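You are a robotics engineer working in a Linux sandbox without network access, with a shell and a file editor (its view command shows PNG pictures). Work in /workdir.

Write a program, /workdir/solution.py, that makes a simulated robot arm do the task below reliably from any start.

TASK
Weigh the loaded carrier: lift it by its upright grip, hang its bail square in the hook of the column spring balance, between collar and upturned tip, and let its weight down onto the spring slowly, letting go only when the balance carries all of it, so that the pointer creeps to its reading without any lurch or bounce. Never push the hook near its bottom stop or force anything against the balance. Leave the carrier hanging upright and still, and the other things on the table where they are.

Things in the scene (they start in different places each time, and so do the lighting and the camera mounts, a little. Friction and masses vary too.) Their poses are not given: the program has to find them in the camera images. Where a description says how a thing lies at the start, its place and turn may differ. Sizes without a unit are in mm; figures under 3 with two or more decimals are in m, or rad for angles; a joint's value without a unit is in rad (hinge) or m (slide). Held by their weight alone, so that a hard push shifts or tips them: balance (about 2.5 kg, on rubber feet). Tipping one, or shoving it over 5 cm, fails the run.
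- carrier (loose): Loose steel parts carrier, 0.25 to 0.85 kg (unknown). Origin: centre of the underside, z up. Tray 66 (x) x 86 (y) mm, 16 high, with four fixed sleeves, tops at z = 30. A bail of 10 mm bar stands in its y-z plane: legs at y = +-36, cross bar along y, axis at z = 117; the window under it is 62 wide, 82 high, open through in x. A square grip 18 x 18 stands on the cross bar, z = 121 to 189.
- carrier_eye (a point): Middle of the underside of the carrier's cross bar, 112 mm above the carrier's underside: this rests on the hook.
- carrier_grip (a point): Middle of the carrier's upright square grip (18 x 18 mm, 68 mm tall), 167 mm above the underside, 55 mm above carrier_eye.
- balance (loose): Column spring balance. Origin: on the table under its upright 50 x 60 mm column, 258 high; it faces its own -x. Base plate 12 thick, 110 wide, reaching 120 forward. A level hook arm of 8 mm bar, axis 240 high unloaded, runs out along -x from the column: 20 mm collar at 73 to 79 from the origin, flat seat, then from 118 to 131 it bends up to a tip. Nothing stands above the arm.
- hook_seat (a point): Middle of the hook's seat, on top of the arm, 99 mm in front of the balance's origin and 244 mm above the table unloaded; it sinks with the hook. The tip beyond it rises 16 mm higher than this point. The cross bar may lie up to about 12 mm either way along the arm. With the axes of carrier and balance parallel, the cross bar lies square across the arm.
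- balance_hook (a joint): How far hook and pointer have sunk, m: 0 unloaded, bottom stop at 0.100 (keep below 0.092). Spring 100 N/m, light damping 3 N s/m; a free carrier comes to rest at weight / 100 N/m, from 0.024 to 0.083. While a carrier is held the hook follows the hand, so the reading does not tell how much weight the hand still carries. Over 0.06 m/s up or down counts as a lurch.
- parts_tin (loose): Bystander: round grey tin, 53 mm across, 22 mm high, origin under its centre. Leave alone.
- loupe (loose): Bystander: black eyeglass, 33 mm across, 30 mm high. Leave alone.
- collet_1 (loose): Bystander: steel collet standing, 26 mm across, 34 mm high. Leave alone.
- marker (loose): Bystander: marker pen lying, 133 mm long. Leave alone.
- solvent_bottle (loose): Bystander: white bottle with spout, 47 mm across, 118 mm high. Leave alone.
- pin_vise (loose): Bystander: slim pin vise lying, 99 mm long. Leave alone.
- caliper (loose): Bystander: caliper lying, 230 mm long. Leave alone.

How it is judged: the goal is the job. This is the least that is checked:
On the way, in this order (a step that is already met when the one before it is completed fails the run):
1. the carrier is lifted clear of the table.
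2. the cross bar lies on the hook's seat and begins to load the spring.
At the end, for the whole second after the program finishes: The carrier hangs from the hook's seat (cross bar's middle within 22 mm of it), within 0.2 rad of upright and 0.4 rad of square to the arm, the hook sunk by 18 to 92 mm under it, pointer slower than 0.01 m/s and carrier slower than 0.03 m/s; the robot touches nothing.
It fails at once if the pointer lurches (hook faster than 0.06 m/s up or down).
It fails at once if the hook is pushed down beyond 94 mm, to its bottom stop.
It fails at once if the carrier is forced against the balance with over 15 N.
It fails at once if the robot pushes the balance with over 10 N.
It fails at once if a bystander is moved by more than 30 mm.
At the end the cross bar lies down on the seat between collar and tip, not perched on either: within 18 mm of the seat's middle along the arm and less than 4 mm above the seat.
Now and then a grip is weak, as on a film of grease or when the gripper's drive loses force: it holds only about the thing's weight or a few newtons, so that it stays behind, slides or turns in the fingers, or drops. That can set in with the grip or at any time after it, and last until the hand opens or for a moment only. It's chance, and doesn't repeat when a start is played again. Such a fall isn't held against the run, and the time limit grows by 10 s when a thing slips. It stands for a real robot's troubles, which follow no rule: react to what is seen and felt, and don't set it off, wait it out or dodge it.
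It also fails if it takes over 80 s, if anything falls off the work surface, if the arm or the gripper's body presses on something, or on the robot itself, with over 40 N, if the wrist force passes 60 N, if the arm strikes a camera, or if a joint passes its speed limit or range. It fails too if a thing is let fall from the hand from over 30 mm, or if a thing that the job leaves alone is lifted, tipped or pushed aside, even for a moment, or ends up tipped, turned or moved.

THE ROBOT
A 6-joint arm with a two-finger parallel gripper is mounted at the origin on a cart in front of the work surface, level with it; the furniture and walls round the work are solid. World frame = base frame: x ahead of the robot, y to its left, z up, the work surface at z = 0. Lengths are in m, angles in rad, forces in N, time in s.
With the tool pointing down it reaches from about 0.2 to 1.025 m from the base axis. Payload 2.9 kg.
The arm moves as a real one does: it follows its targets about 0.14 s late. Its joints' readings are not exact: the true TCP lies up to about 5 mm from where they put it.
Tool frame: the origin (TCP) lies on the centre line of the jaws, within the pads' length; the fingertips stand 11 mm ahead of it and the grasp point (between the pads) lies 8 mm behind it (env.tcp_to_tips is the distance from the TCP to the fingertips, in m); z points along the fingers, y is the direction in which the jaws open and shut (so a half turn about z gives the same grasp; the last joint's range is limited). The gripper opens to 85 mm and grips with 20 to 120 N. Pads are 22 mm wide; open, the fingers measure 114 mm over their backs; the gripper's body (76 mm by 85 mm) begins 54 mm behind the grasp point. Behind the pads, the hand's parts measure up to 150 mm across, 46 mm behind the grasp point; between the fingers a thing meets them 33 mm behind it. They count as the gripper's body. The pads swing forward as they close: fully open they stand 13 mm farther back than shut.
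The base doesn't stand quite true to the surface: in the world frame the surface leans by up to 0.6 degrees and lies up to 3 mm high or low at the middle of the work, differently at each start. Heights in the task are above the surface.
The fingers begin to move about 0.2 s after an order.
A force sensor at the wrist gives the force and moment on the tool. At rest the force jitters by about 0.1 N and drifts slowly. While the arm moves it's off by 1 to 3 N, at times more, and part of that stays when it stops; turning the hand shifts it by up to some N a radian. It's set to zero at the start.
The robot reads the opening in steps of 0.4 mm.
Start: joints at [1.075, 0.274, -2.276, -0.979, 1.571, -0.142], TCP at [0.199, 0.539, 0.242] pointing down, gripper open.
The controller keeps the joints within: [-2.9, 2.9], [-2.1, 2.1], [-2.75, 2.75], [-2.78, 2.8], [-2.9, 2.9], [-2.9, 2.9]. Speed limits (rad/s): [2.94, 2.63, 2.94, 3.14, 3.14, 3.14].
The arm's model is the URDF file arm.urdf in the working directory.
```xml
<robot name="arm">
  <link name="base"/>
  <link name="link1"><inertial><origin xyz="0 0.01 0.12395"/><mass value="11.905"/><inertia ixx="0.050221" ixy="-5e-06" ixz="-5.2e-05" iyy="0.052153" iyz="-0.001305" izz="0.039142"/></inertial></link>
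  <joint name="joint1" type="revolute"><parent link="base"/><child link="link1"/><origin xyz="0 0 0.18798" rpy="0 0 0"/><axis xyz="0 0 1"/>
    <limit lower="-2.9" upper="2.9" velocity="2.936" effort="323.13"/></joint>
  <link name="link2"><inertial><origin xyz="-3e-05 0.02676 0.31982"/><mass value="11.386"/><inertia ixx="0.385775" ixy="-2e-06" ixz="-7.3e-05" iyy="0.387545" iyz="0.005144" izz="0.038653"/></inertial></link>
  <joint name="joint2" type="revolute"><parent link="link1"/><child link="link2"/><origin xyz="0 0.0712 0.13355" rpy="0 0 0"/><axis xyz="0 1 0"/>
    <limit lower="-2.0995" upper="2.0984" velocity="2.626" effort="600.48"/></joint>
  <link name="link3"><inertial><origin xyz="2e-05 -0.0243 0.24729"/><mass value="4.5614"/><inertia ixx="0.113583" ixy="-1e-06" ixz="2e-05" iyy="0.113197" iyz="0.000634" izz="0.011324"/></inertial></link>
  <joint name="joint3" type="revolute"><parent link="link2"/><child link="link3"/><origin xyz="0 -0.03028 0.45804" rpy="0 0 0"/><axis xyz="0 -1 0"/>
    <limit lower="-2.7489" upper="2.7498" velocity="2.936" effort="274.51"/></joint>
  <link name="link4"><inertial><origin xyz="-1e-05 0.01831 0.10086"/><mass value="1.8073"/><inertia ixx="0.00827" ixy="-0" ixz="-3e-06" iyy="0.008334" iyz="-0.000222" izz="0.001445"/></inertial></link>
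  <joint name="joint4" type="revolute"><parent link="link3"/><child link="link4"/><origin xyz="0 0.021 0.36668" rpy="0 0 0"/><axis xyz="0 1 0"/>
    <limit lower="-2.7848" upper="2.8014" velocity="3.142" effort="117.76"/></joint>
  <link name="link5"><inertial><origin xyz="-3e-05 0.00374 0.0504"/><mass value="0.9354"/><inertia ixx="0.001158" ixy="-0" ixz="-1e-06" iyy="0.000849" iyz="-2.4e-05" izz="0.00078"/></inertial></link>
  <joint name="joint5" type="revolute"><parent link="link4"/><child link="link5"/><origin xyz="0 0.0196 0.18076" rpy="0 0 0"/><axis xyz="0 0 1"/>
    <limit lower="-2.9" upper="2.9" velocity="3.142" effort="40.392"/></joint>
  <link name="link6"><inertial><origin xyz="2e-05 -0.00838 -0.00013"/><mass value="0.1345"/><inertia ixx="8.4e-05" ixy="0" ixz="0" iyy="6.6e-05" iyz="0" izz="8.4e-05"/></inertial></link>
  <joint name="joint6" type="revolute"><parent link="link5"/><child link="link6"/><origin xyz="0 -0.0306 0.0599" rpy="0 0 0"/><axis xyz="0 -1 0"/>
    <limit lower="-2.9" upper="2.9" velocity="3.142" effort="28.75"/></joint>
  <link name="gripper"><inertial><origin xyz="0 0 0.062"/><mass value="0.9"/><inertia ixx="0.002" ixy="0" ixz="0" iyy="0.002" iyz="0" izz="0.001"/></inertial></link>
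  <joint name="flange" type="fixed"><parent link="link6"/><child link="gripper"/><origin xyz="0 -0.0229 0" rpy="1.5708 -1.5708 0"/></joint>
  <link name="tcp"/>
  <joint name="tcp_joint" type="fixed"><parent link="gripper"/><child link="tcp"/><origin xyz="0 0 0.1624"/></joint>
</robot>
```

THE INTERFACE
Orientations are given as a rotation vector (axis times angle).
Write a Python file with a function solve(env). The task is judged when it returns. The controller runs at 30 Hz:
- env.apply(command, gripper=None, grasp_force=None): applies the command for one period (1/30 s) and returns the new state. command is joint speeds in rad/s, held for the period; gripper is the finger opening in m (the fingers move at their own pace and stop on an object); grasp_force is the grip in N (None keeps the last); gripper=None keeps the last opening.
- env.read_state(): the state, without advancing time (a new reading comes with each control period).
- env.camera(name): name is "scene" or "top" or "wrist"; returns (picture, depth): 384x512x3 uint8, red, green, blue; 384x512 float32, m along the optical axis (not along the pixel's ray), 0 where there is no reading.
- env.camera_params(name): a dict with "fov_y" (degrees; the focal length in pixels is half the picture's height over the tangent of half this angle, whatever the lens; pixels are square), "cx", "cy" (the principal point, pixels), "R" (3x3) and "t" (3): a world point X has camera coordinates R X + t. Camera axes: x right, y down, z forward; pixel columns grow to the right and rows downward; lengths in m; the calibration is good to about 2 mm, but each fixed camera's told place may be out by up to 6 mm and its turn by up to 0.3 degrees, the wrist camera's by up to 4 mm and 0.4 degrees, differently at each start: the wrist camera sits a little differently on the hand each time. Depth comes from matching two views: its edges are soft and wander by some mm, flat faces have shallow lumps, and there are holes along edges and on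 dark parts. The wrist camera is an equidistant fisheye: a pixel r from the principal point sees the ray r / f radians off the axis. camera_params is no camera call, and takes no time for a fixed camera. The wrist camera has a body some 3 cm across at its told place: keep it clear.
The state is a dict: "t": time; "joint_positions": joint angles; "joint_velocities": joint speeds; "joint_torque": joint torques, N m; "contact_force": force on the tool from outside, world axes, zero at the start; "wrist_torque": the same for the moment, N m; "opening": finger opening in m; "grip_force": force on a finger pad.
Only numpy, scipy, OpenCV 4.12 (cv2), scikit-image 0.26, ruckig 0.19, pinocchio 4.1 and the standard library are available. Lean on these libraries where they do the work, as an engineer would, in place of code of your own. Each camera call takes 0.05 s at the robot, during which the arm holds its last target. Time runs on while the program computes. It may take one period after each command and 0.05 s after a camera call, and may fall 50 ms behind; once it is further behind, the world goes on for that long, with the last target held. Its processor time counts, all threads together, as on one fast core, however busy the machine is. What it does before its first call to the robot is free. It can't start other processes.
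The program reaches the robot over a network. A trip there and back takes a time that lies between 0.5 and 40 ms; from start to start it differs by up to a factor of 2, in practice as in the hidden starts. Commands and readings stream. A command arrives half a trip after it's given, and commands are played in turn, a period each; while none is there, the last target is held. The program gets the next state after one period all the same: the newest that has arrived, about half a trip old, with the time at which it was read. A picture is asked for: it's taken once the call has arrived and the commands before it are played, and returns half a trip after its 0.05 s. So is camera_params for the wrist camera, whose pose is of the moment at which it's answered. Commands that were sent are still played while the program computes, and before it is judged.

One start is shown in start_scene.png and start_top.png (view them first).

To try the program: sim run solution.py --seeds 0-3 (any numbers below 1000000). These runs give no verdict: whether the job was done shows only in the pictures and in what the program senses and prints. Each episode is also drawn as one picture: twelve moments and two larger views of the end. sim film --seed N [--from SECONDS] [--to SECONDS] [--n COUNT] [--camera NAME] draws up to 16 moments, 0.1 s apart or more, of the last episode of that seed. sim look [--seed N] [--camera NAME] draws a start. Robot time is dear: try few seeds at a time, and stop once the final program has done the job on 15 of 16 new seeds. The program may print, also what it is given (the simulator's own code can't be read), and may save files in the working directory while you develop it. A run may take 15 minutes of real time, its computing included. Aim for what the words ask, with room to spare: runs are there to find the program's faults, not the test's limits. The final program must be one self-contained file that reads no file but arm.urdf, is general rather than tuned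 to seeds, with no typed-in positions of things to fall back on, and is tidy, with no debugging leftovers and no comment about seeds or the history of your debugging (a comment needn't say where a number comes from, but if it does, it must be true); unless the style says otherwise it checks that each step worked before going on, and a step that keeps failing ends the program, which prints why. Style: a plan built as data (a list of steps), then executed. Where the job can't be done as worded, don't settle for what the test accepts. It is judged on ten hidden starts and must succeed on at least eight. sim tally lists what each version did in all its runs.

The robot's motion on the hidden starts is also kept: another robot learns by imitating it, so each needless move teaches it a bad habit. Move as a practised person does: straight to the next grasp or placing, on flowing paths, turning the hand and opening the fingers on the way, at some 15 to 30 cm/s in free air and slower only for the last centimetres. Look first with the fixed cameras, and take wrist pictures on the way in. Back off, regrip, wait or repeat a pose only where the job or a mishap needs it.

View /workdir/start_scene.png

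View /workdir/start_top.png

```bash
cd /workdir; ls -la; cat arm.urdf | head -50; sim --help; nproc; python3 --version
```

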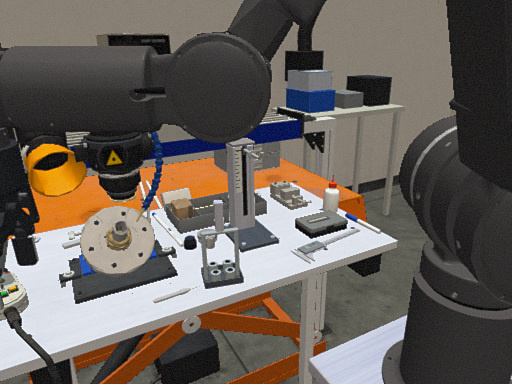

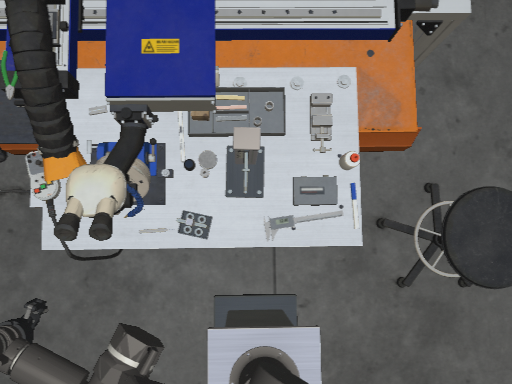

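```text
total 604
drwxr-xr-x  3 agent agent   4096 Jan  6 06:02 .
drwxr-xr-x 23 root  root    4096 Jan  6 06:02 ..
-rw-r--r--  1 agent agent   3059 Jan  1  1970 arm.urdf
drwxr-xr-x  2 agent agent   4096 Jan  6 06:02 pics
-rw-r--r--  1 agent agent 364450 Jan  1  1970 start_scene.png
-rw-r--r--  1 agent agent 236980 Jan  1  1970 start_top.png
<robot name="arm">
  <link name="base"/>
  <link name="link1"><inertial><origin xyz="0 0.01 0.12395"/><mass value="11.905"/><inertia ixx="0.050221" ixy="-5e-06" ixz="-5.2e-05" iyy="0.052153" iyz="-0.001305" izz="0.039142"/></inertial></link>
  <joint name="joint1" type="revolute"><parent link="base"/><child link="link1"/><origin xyz="0 0 0.18798" rpy="0 0 0"/><axis xyz="0 0 1"/>
    <limit lower="-2.9" upper="2.9" velocity="2.936" effort="323.13"/></joint>
  <link name="link2"><inertial><origin xyz="-3e-05 0.02676 0.31982"/><mass value="11.386"/><inertia ixx="0.385775" ixy="-2e-06" ixz="-7.3e-05" iyy="0.387545" iyz="0.005144" izz="0.038653"/></inertial></link>
  <joint name="joint2" type="revolute"><parent link="link1"/><child link="link2"/><origin xyz="0 0.0712 0.13355" rpy="0 0 0"/><axis xyz="0 1 0"/>
    <limit lower="-2.0995" upper="2.0984" velocity="2.626" effort="600.48"/></joint>
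  <link name="link3"><inertial><origin xyz="2e-05 -0.0243 0.24729"/><mass value="4.5614"/><inertia ixx="0.113583" ixy="-1e-06" ixz="2e-05" iyy="0.113197" iyz="0.000634" izz="0.011324"/></inertial></link>
  <joint name="joint3" type="revolute"><parent link="link2"/><child link="link3"/><origin xyz="0 -0.03028 0.45804" rpy="0 0 0"/><axis xyz="0 -1 0"/>
    <limit lower="-2.7489" upper="2.7498" velocity="2.936" effort="274.51"/></joint>
  <link name="link4"><inertial><origin xyz="-1e-05 0.01831 0.10086"/><mass value="1.8073"/><inertia ixx="0.00827" ixy="-0" ixz="-3e-06" iyy="0.008334" iyz="-0.000222" izz="0.001445"/></inertial></link>
  <joint name="joint4" type="revolute"><parent link="link3"/><child link="link4"/><origin xyz="0 0.021 0.36668" rpy="0 0 0"/><axis xyz="0 1 0"/>
    <limit lower="-2.7848" upper="2.8014" velocity="3.142" effort="117.76"/></joint>
  <link name="link5"><inertial><origin xyz="-3e-05 0.00374 0.0504"/><mass value="0.9354"/><inertia ixx="0.001158" ixy="-0" ixz="-1e-06" iyy="0.000849" iyz="-2.4e-05" izz="0.00078"/></inertial></link>
  <joint name="joint5" type="revolute"><parent link="link4"/><child link="link5"/><origin xyz="0 0.0196 0.18076" rpy="0 0 0"/><axis xyz="0 0 1"/>
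    <limit lower="-2.9" upper="2.9" velocity="3.142" effort="40.392"/></joint>
  <link name="link6"><inertial><origin xyz="2e-05 -0.00838 -0.00013"/><mass value="0.1345"/><inertia ixx="8.4e-05" ixy="0" ixz="0" iyy="6.6e-05" iyz="0" izz="8.4e-05"/></inertial></link>
  <joint name="joint6" type="revolute"><parent link="link5"/><child link="link6"/><origin xyz="0 -0.0306 0.0599" rpy="0 0 0"/><axis xyz="0 -1 0"/>
    <limit lower="-2.9" upper="2.9" velocity="3.142" effort="28.75"/></joint>
  <link name="gripper"><inertial><origin xyz="0 0 0.062"/><mass value="0.9"/><inertia ixx="0.002" ixy="0" ixz="0" iyy="0.002" iyz="0" izz="0.001"/></inertial></link>
  <joint name="flange" type="fixed"><parent link="link6"/><child link="gripper"/><origin xyz="0 -0.0229 0" rpy="1.5708 -1.5708 0"/></joint>
  <link name="tcp"/>
  <joint name="tcp_joint" type="fixed"><parent link="gripper"/><child link="tcp"/><origin xyz="0 0 0.1624"/></joint>
</robot>usage: sim [-h] {run,look,film,tally} ...

positional arguments:
  {run,look,film,tally}

options:
  -h, --help            show this help message and exit
4
Python 3.13.15
```

```bash
cd /workdir; sim run --help; sim look --help; sim film --help; ls pics; for s in 1 2 3; do sim look --seed $s; done
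```

```text
usage: sim run [-h] [--seeds SEEDS] [--film] program

positional arguments:
  program

options:
  -h, --help     show this help message and exit
  --seeds SEEDS
  --film
usage: sim look [-h] [--seed SEED] [--camera CAMERA]

options:
  -h, --help       show this help message and exit
  --seed SEED
  --camera CAMERA
usage: sim film [-h] [--seed SEED] [--from START] [--to STOP] [--n N]
                [--camera CAMERA]

options:
  -h, --help       show this help message and exit
  --seed SEED
  --from START
  --to STOP
  --n N
  --camera CAMERA
picture: /workdir/pics/look_1.png
picture: /workdir/pics/look_2.png
picture: /workdir/pics/look_3.png
```

View /workdir/pics/look_1.png

View /workdir/pics/look_2.png

View /workdir/pics/look_3.png

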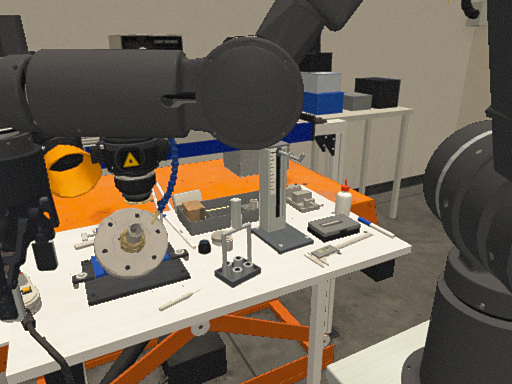

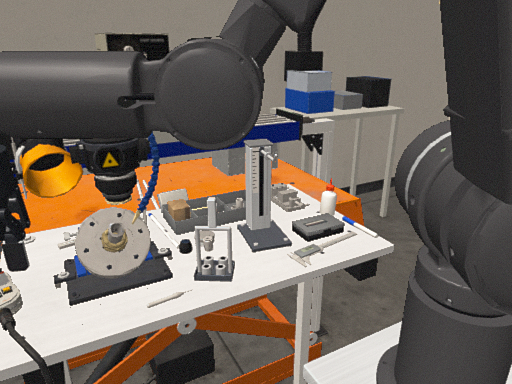

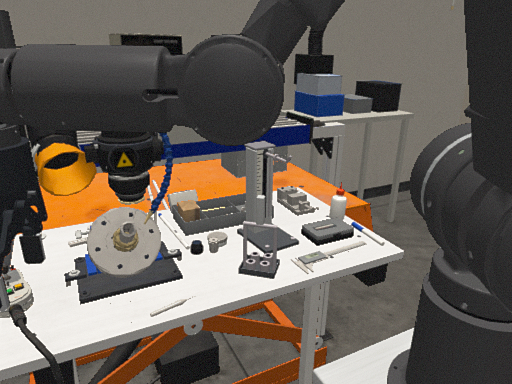

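```bash
cd /workdir; mkdir -p dev data; cat > dev/cap.py <<'E'
import numpy as np, pickle, time, os
def solve(env):
    d={}
    for c in ("scene","top","wrist"):
        d[c]=(env.camera(c),env.camera_params(c))
    d['s']=env.read_state()
    print(d['s'], env.tcp_to_tips, [a for a in dir(env) if not a.startswith('_')])
    for c in ("scene","top","wrist"): print(c,d[c][1])
    n=len([f for f in os.listdir('data') if f.startswith('cap')])
    pickle.dump(d,open('data/cap_%d_%d.pkl'%(n,os.getpid()),'wb'))
E
sim run dev/cap.py --seeds 0-5; ls data; for s in 4 5 6 7 8 9 10 11; do sim look --seed $s --camera top; done
```

```text
seed 0: ran (1.53 s)
  peaks (forces smoothed over 0.04 s; joint_speed as a share of its limit): {'wrist_N': 0.02, 'joint_speed': 0.0}
  printed:
    {'t': 0.225, 'joint_positions': array([ 1.07469833,  0.27429456, -2.27619303, -0.97846848,  1.57080007,
           -0.14230219]), 'joint_velocities': array([ 0.00163804, -0.00034514,  0.00113943, -0.00075578, -0.00348664,
           -0.00084659]), 'joint_torque': array([-4.32814104e-02, -5.22604122e+01,  2.95369519e+01, -9.06365519e+00,
            1.70739391e-03, -5.83199934e-03]), 'contact_force': array([ 0.07799066,  0.02497407, -0.06763803]), 'wrist_torque': array([ 0.0003873 ,  0.01182705, -0.00193845]), 'grip_force': 0.0, 'opening': 0.085555} 0.011 ['MotionError', 'apply', 'camera', 'camera_params', 'read_state', 'tcp_to_tips']
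    scene {'fov_y': 52.54829380100217, 'cx': 263.4534794865213, 'cy': 193.52027809704, 'R': array([[-0.50067062, -0.86505903, -0.03165138],
           [-0.30150236,  0.20854204, -0.93037979],
           [ 0.81143408, -0.45627086, -0.36522821]]), 't': array([0.28599441, 0.29180867, 0.60139612])}
    top {'fov_y': 40.91469529875376, 'cx': 252.20238073494912, 'cy': 191.49406224812736, 'R': array([[ 0.00266415, -0.99998943, -0.00374635],
           [-0.99473219, -0.0022662 , -0.10248285],
           [ 0.10247328,  0.00399965, -0.99472772]]), 't': array([0.06452561, 0.55221675, 1.41935159])}
    wrist {'fov_y': 65.70646984690485, 'cx': 254.63180271839616, 'cy': 187.4536058542322, 'R': array([[ 9.38192207e-01, -3.46114611e-01, -2.43703184e-04],
           [-3.28676424e-01, -8.91143791e-01,  3.12785153e-01],
           [-1.08476686e-01, -2.93372493e-01, -9.49823873e-01]]), 't': array([0.0039316 , 0.5037359 , 0.55903101])}
seed 1: ran (1.54 s)
  peaks (forces smoothed over 0.04 s; joint_speed as a share of its limit): {'wrist_N': 0.02, 'joint_speed': 0.0}
  printed:
    {'t': 0.2333, 'joint_positions': array([ 1.07470597,  0.27429067, -2.27619796, -0.97846895,  1.57080189,
           -0.14229858]), 'joint_velocities': array([-2.04671945e-04,  3.57717924e-04,  2.13219950e-04,  5.96463444e-04,
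            6.54146040e-05,  1.41952669e-03]), 'joint_torque': array([-3.67688073e-01, -5.17532019e+01,  2.03157114e+01, -9.10360519e+00,
           -3.02853276e-03, -2.72560599e-03]), 'contact_force': array([ 0.04015007, -0.03535866, -0.00338522]), 'wrist_torque': array([ 0.01130606,  0.01323373, -0.0044622 ]), 'grip_force': 0.0, 'opening': 0.085555} 0.011 ['MotionError', 'apply', 'camera', 'camera_params', 'read_state', 'tcp_to_tips']
    scene {'fov_y': 52.54829380100217, 'cx': 263.4534794865213, 'cy': 193.52027809704, 'R': array([[-0.46967031, -0.88284137, -0.00095779],
           [-0.32682618,  0.17487865, -0.92876375],
           [ 0.82011856, -0.43589973, -0.37067098]]), 't': array([0.3152299 , 0.30616708, 0.59102429])}
    top {'fov_y': 40.91469529875376, 'cx': 252.20238073494912, 'cy': 191.49406224812736, 'R': array([[-0.01921706, -0.99979847,  0.00580772],
           [-0.99737133,  0.01876385, -0.06998823],
           [ 0.06986515, -0.00713742, -0.99753091]]), 't': array([0.05786078, 0.51547282, 1.43008381])}
    wrist {'fov_y': 65.70646984690485, 'cx': 254.63180271839616, 'cy': 187.4536058542322, 'R': array([[ 9.38194138e-01, -3.46109375e-01, -2.44436169e-04],
           [-3.28671014e-01, -8.91145105e-01,  3.12787094e-01],
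           [-1.08476373e-01, -2.93374679e-01, -9.49823233e-01]]), 't': array([0.00393197, 0.50373262, 0.559032  ])}
seed 2: ran (1.51 s)
  peaks (forces smoothed over 0.04 s; joint_speed as a share of its limit): {'wrist_N': 0.02, 'joint_speed': 0.0}
  printed:
    {'t': 0.2, 'joint_positions': array([ 1.07469878,  0.27429298, -2.27618982, -0.97847056,  1.57079917,
           -0.14229932]), 'joint_velocities': array([-0.00457796,  0.00131915, -0.0002516 ,  0.00057867, -0.00056789,
            0.00230941]), 'joint_torque': array([ 2.81200622e-02, -5.21536460e+01,  2.00757983e+01, -6.34938118e+00,
            1.70538477e-03, -3.64773051e-03]), 'contact_force': array([-0.04616564, -0.08180315, -0.0929235 ]), 'wrist_torque': array([-0.00595183,  0.01741948,  0.03015409]), 'grip_force': 0.0, 'opening': 0.085555} 0.011 ['MotionError', 'apply', 'camera', 'camera_params', 'read_state', 'tcp_to_tips']
    scene {'fov_y': 52.54829380100217, 'cx': 263.4534794865213, 'cy': 193.52027809704, 'R': array([[-0.4803969 , -0.87703244, -0.00573718],
           [-0.32381902,  0.18344441, -0.92816453],
           [ 0.81508285, -0.44402956, -0.37212591]]), 't': array([0.28018084, 0.29893913, 0.60590393])}
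    top {'fov_y': 40.91469529875376, 'cx': 252.20238073494912, 'cy': 191.49406224812736, 'R': array([[-0.02931394, -0.999489  , -0.01274453],
           [-0.9944331 ,  0.0304519 , -0.10087367],
           [ 0.10121022,  0.00971658, -0.99481761]]), 't': array([0.07002384, 0.53374396, 1.44217618])}
    wrist {'fov_y': 65.70646984690485, 'cx': 254.63180271839616, 'cy': 187.4536058542322, 'R': array([[ 9.38191708e-01, -3.46115963e-01, -2.43507303e-04],
           [-3.28677818e-01, -8.91143435e-01,  3.12784701e-01],
           [-1.08476778e-01, -2.93371978e-01, -9.49824021e-01]]), 't': array([0.00392525, 0.50373334, 0.55903576])}
seed 3: ran (1.52 s)
  peaks (forces smoothed over 0.04 s; joint_speed as a share of its limit): {'wrist_N': 0.02, 'joint_speed': 0.0}
  printed:
    {'t': 0.2083, 'joint_positions': array([ 1.07469612,  0.27429513, -2.27619105, -0.97846885,  1.57079816,
           -0.14230186]), 'joint_velocities': array([-0.00229894,  0.00029629,  0.00069355,  0.00094853, -0.00073544,
           -0.00093233]), 'joint_torque': array([ 3.95978362e-01, -5.22461787e+01,  2.93298251e+01, -9.03244332e+00,
            1.19525289e-02, -2.05573767e-03]), 'contact_force': array([-0.09683386, -0.00851372,  0.0754549 ]), 'wrist_torque': array([ 0.01056964, -0.00896391,  0.00621338]), 'grip_force': 0.0, 'opening': 0.085555} 0.011 ['MotionError', 'apply', 'camera', 'camera_params', 'read_state', 'tcp_to_tips']
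    scene {'fov_y': 52.54829380100217, 'cx': 263.4534794865213, 'cy': 193.52027809704, 'R': array([[-0.46058454, -0.88746972,  0.01610538],
           [-0.32190728,  0.15010118, -0.93479695],
           [ 0.82718655, -0.43573746, -0.35481725]]), 't': array([0.29393993, 0.31266079, 0.59604928])}
    top {'fov_y': 40.91469529875376, 'cx': 252.20238073494912, 'cy': 191.49406224812736, 'R': array([[-0.01243014, -0.99990069, -0.00664038],
           [-0.99533955,  0.01300799, -0.09555092],
           [ 0.09562781,  0.00542172, -0.99540239]]), 't': array([0.0600432 , 0.52916494, 1.43721289])}
    wrist {'fov_y': 65.70646984690485, 'cx': 254.63180271839616, 'cy': 187.4536058542322, 'R': array([[ 9.38189663e-01, -3.46121507e-01, -2.42341924e-04],
           [-3.28683437e-01, -8.91141399e-01,  3.12784599e-01],
           [-1.08477438e-01, -2.93371624e-01, -9.49824055e-01]]), 't': array([0.0039287 , 0.50373583, 0.55903125])}
seed 4: ran (1.51 s)
  peaks (forces smoothed over 0.04 s; joint_speed as a share of its limit): {'wrist_N': 0.03, 'joint_speed': 0.0}
  printed:
    {'t': 0.2, 'joint_positions': array([ 1.07470342,  0.27429242, -2.27619749, -0.97847011,  1.57079998,
           -0.14230229]), 'joint_velocities': array([-0.00178255,  0.00196405, -0.00047792, -0.00098607, -0.00058168,
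            0.00084658]), 'joint_torque': array([-2.54999907e-01, -5.14239275e+01,  2.96225792e+01, -6.35381815e+00,
           -3.36062291e-03, -4.58333100e-03]), 'contact_force': array([ 0.04786937, -0.01348166, -0.05874245]), 'wrist_torque': array([-0.00050245,  0.01206396, -0.00130496]), 'grip_force': 0.0, 'opening': 0.085555} 0.011 ['MotionError', 'apply', 'camera', 'camera_params', 'read_state', 'tcp_to_tips']
    scene {'fov_y': 52.54829380100217, 'cx': 263.4534794865213, 'cy': 193.52027809704, 'R': array([[-0.4869102 , -0.87336407,  0.01239606],
           [-0.34372186,  0.17854322, -0.9219423 ],
           [ 0.80297804, -0.45316391, -0.38712884]]), 't': array([0.3009254 , 0.31430031, 0.61961096])}
    top {'fov_y': 40.91469529875376, 'cx': 252.20238073494912, 'cy': 191.49406224812736, 'R': array([[-0.03228405, -0.99945949,  0.00620267],
           [-0.99446334,  0.03150051, -0.10025162],
           [ 0.10000204, -0.00940486, -0.99494278]]), 't': array([0.06361267, 0.55604072, 1.41343908])}
    wrist {'fov_y': 65.70646984690485, 'cx': 254.63180271839616, 'cy': 187.4536058542322, 'R': array([[ 9.38193500e-01, -3.46111104e-01, -2.44158982e-04],
           [-3.28672753e-01, -8.91144511e-01,  3.12786958e-01],
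           [-1.08476620e-01, -2.93374443e-01, -9.49823278e-01]]), 't': array([0.00393399, 0.50373347, 0.55903191])}
seed 5: ran (1.52 s)
  peaks (forces smoothed over 0.04 s; joint_speed as a share of its limit): {'wrist_N': 0.02, 'joint_speed': 0.0}
  printed:
    {'t': 0.2167, 'joint_positions': array([ 1.0746978 ,  0.27429643, -2.27618987, -0.97847182,  1.57080169,
           -0.14229953]), 'joint_velocities': array([ 0.00022548,  0.00082057, -0.00095916,  0.00047111, -0.00109992,
            0.00237415]), 'joint_torque': array([-6.00997493e-02, -5.23520459e+01,  2.93864883e+01, -6.34224757e+00,
           -2.59772742e-03,  4.21642283e-03]), 'contact_force': array([ 0.00771965, -0.12537688, -0.01413839]), 'wrist_torque': array([ 0.01757065,  0.00315858, -0.00594412]), 'grip_force': 0.0, 'opening': 0.085555} 0.011 ['MotionError', 'apply', 'camera', 'camera_params', 'read_state', 'tcp_to_tips']
    scene {'fov_y': 52.54829380100217, 'cx': 263.4534794865213, 'cy': 193.52027809704, 'R': array([[-0.47384425, -0.88042611, -0.01793042],
           [-0.28850306,  0.17444527, -0.94145357],
           [ 0.83200818, -0.44092938, -0.33666551]]), 't': array([0.31884052, 0.31362739, 0.59298733])}
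    top {'fov_y': 40.91469529875376, 'cx': 252.20238073494912, 'cy': 191.49406224812736, 'R': array([[-0.02023897, -0.9997722 , -0.00677783],
           [-0.99351595,  0.02086999, -0.11176088],
           [ 0.11187687,  0.00447195, -0.99371201]]), 't': array([0.06129717, 0.54175722, 1.43660049])}
    wrist {'fov_y': 65.70646984690485, 'cx': 254.63180271839616, 'cy': 187.4536058542322, 'R': array([[ 9.38192298e-01, -3.46114364e-01, -2.43772145e-04],
           [-3.28676249e-01, -8.91144099e-01,  3.12784461e-01],
           [-1.08476431e-01, -2.93371850e-01, -9.49824100e-01]]), 't': array([0.00392504, 0.50373377, 0.55903478])}
6 run
cap_0_985.pkl
cap_1_987.pkl
cap_2_984.pkl
cap_3_979.pkl
cap_4_1014.pkl
cap_5_1017.pkl
picture: /workdir/pics/look_4.png
picture: /workdir/pics/look_5.png
picture: /workdir/pics/look_6.png
picture: /workdir/pics/look_7.png
picture: /workdir/pics/look_8.png
picture: /workdir/pics/look_9.png
picture: /workdir/pics/look_10.png
picture: /workdir/pics/look_11.png
```

```bash
cd /workdir; cat > dev/v.py <<'E'
import cv2,numpy as np,pickle,glob
ims=[cv2.resize(cv2.imread(f'pics/look_{s}.png')[90:260,130:370],None,fx=2,fy=2,interpolation=cv2.INTER_CUBIC) for s in range(4,12)]
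cv2.imwrite('pics/a.png',np.vstack([np.hstack(ims[:4]),np.hstack(ims[4:])]))
def cloud(dep,p):
    f=192/np.tan(np.radians(p['fov_y'])/2)
    v,u=np.mgrid[:384,:512]
    P=np.stack([(u-p['cx'])/f*dep,(v-p['cy'])/f*dep,dep],-1)
    return (P-p['t'])@p['R']
rows=[]
for fn in sorted(glob.glob('data/cap*'))[:2]:
    d=pickle.load(open(fn,'rb'));r=[]
    for c,sl in (('top',np.s_[90:260,130:370]),('scene',np.s_[130:300,140:380])):
        (im,dep),p=d[c];W=cloud(dep,p)
        print(c,-p['R'].T@p['t'])
        h=cv2.applyColorMap(np.clip((W[...,2]+.02)/.32*255,0,255).astype('u1'),cv2.COLORMAP_TURBO);h[dep==0]=0
        r+=[cv2.resize(x[sl],None,fx=3,fy=3,interpolation=0) for x in (im[...,::-1],h)]
    rows.append(np.hstack(r[:2]));rows.append(np.hstack(r[2:]))
cv2.imwrite('pics/b.png',np.vstack(rows))
cv2.imwrite('pics/c.png',d['wrist'][0][0][...,::-1])
E
python3 dev/v.py
```

View /workdir/pics/a.png

View /workdir/pics/b.png

View /workdir/pics/c.png

```text
top [0.39000762 0.0453617  1.48156606]
scene [-0.25701197  0.47365304  0.4990289 ]
top [0.4153167  0.05838398 1.46229379]
scene [-0.23659244  0.48238323  0.50373436]
```

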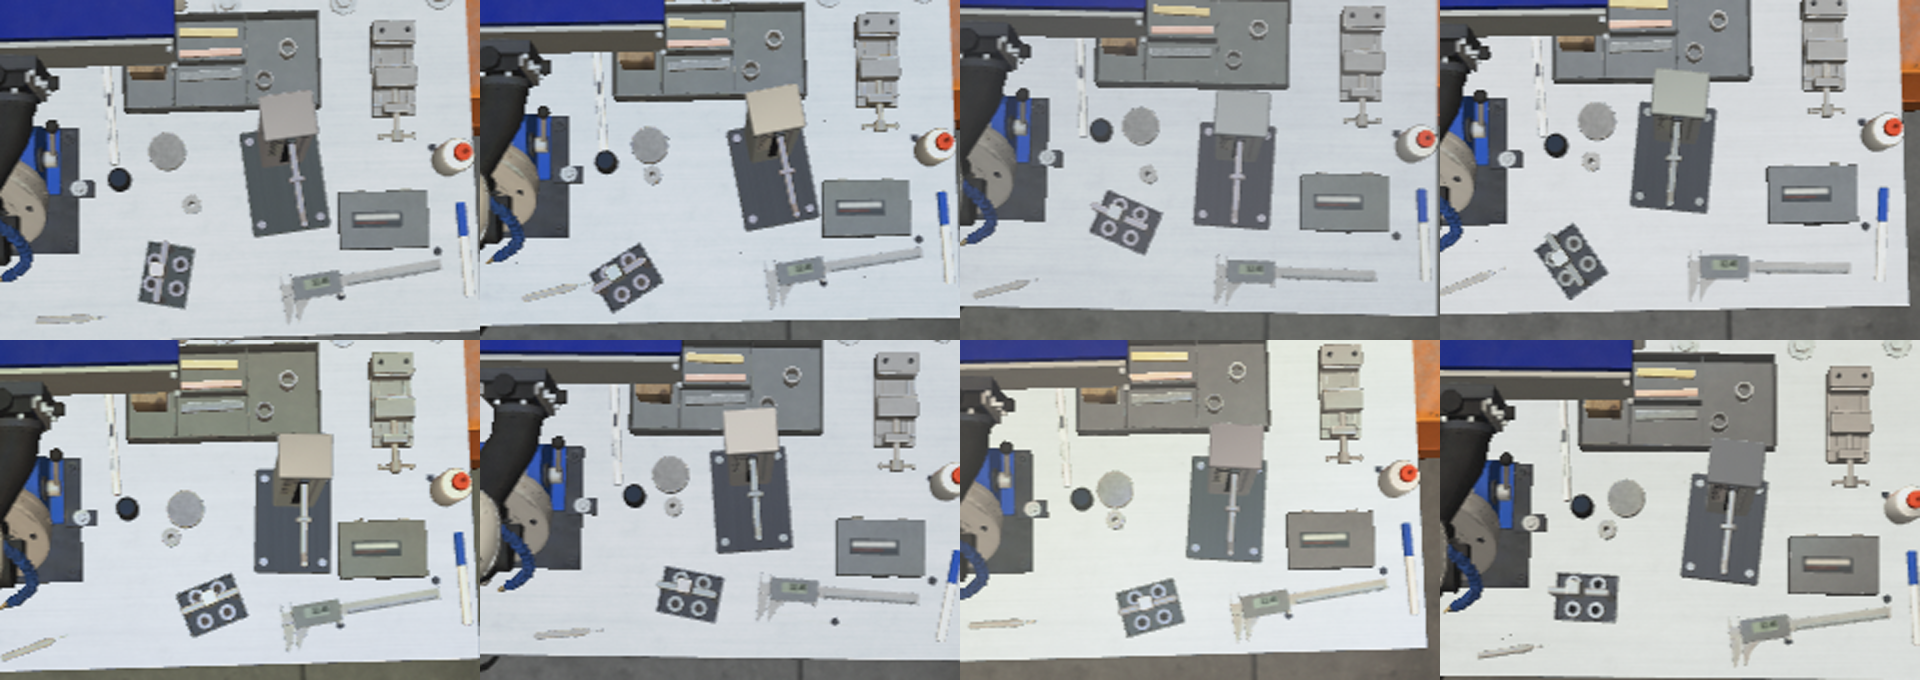

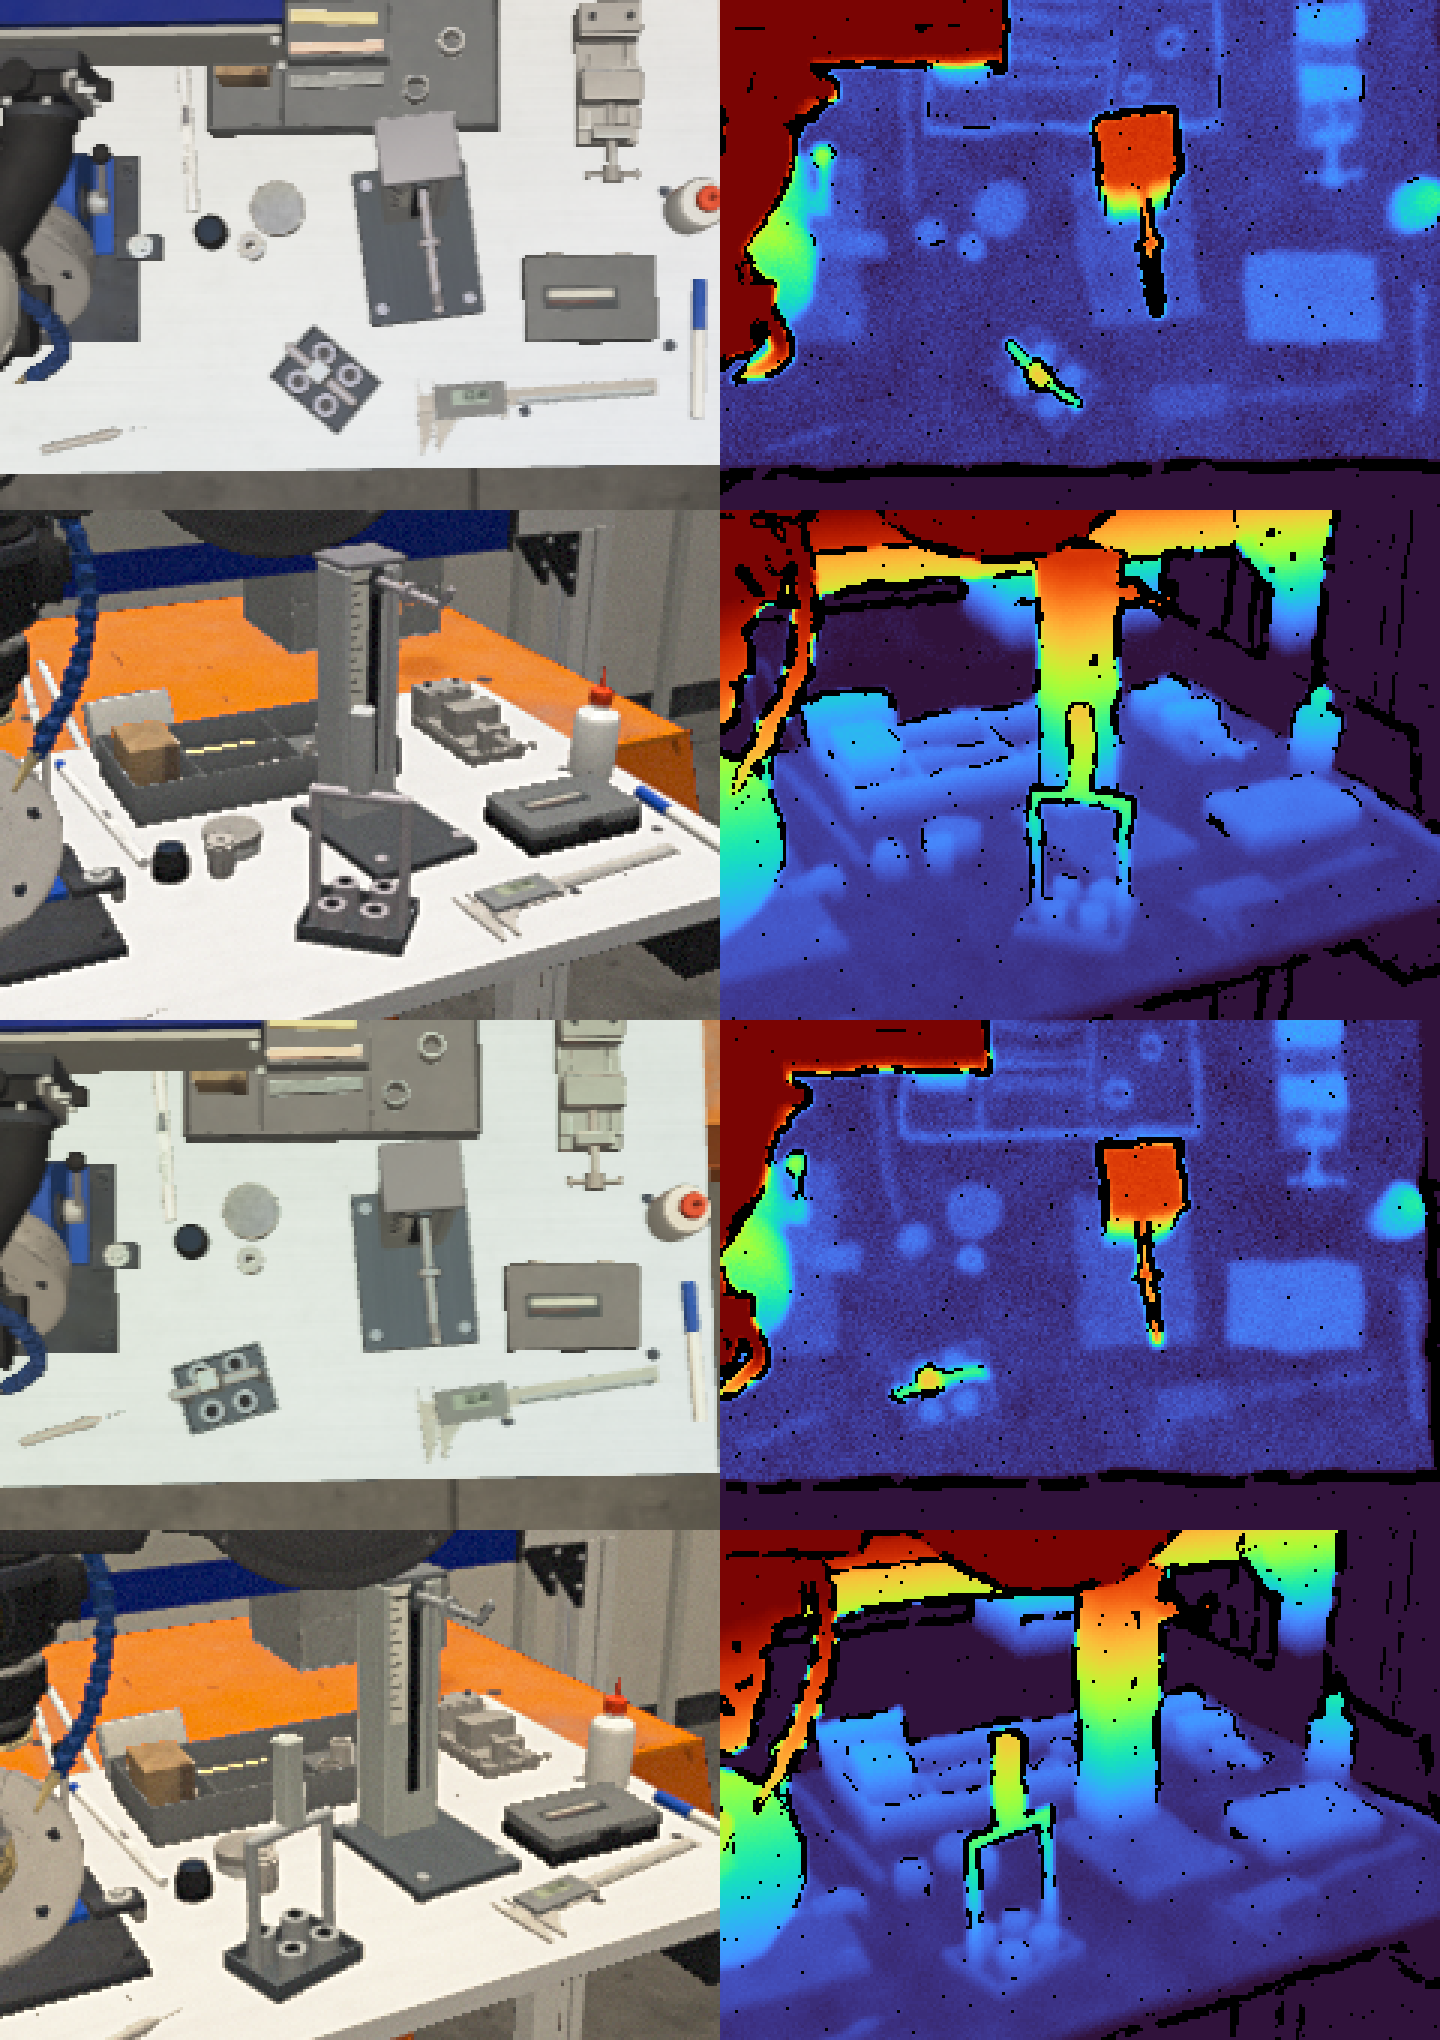

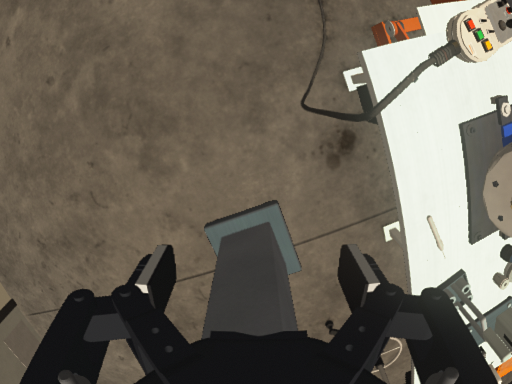

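```bash
cd /workdir; cat > dev/v2.py <<'E'
import cv2,numpy as np,pickle,glob,pinocchio as pin
np.set_printoptions(precision=4,suppress=True)
def cloud(dep,p):
    f=192/np.tan(np.radians(p['fov_y'])/2)
    v,u=np.mgrid[:384,:512]
    P=np.stack([(u-p['cx'])/f*dep,(v-p['cy'])/f*dep,dep],-1)
    return (P-p['t'])@p['R']
d=pickle.load(open(sorted(glob.glob('data/cap*'))[0],'rb'))
m=pin.buildModelFromUrdf('arm.urdf');D=m.createData()
pin.framesForwardKinematics(m,D,d['s']['joint_positions']);T=D.oMf[m.getFrameId('tcp')];print(T)
p=d['wrist'][1];print('cam pos tool',T.rotation.T@(-p['R'].T@p['t']-T.translation));print(T.rotation.T@p['R'].T)
P=np.vstack([cloud(d[c][0][1],d[c][1])[d[c][0][1]>0] for c in('top','scene')])
P=P[np.argsort(P[:,2])]
H=np.full((700,800),-1.)
i=((1.1-P[:,0])/.002).astype(int);j=((.9-P[:,1])/.002).astype(int);k=(i>=0)&(i<699)&(j>=0)&(j<799)
for a in(0,1):
  for b in (0,1): np.maximum.at(H,(i[k]+a,j[k]+b),P[k,2])
h=cv2.applyColorMap(np.clip((H+.02)/.82*255,0,255).astype('u1'),cv2.COLORMAP_TURBO);h[H<-.1]=0
for x in np.arange(-.2,1.1,.1): cv2.line(h,(0,int((1.1-x)/.002)),(800,int((1.1-x)/.002)),(90,90,90));cv2.putText(h,'%.1f'%x,(0,int((1.1-x)/.002)),0,.4,(255,255,255))
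for y in np.arange(-.6,.9,.1): cv2.line(h,(int((.9-y)/.002),0),(int((.9-y)/.002),700),(90,90,90));cv2.putText(h,'%.1f'%y,(int((.9-y)/.002),690),0,.4,(255,255,255))
cv2.imwrite('pics/a.png',cv2.resize(h,None,fx=1.6,fy=1.6))
dep=d['wrist'][0][1];h=cv2.applyColorMap(np.clip(dep/.5*255,0,255).astype('u1'),cv2.COLORMAP_TURBO);h[dep==0]=0;cv2.imwrite('pics/b.png',h);print(dep[dep>0].min())
E
python3 dev/v2.py
```

View /workdir/pics/a.png

View /workdir/pics/b.png

```text
  R =
    0.346466     0.938062 -0.000586256
    0.938062    -0.346467  -0.00107166
  -0.0012084  -0.00017865    -0.999999
  p = 0.199059  0.53904  0.24179

cam pos tool [ 0.0785 -0.0041 -0.1317]
[[ 0.0004 -0.9502 -0.3116]
 [ 1.      0.0004  0.0001]
 [ 0.0001 -0.3116  0.9502]]
0.05001585
```

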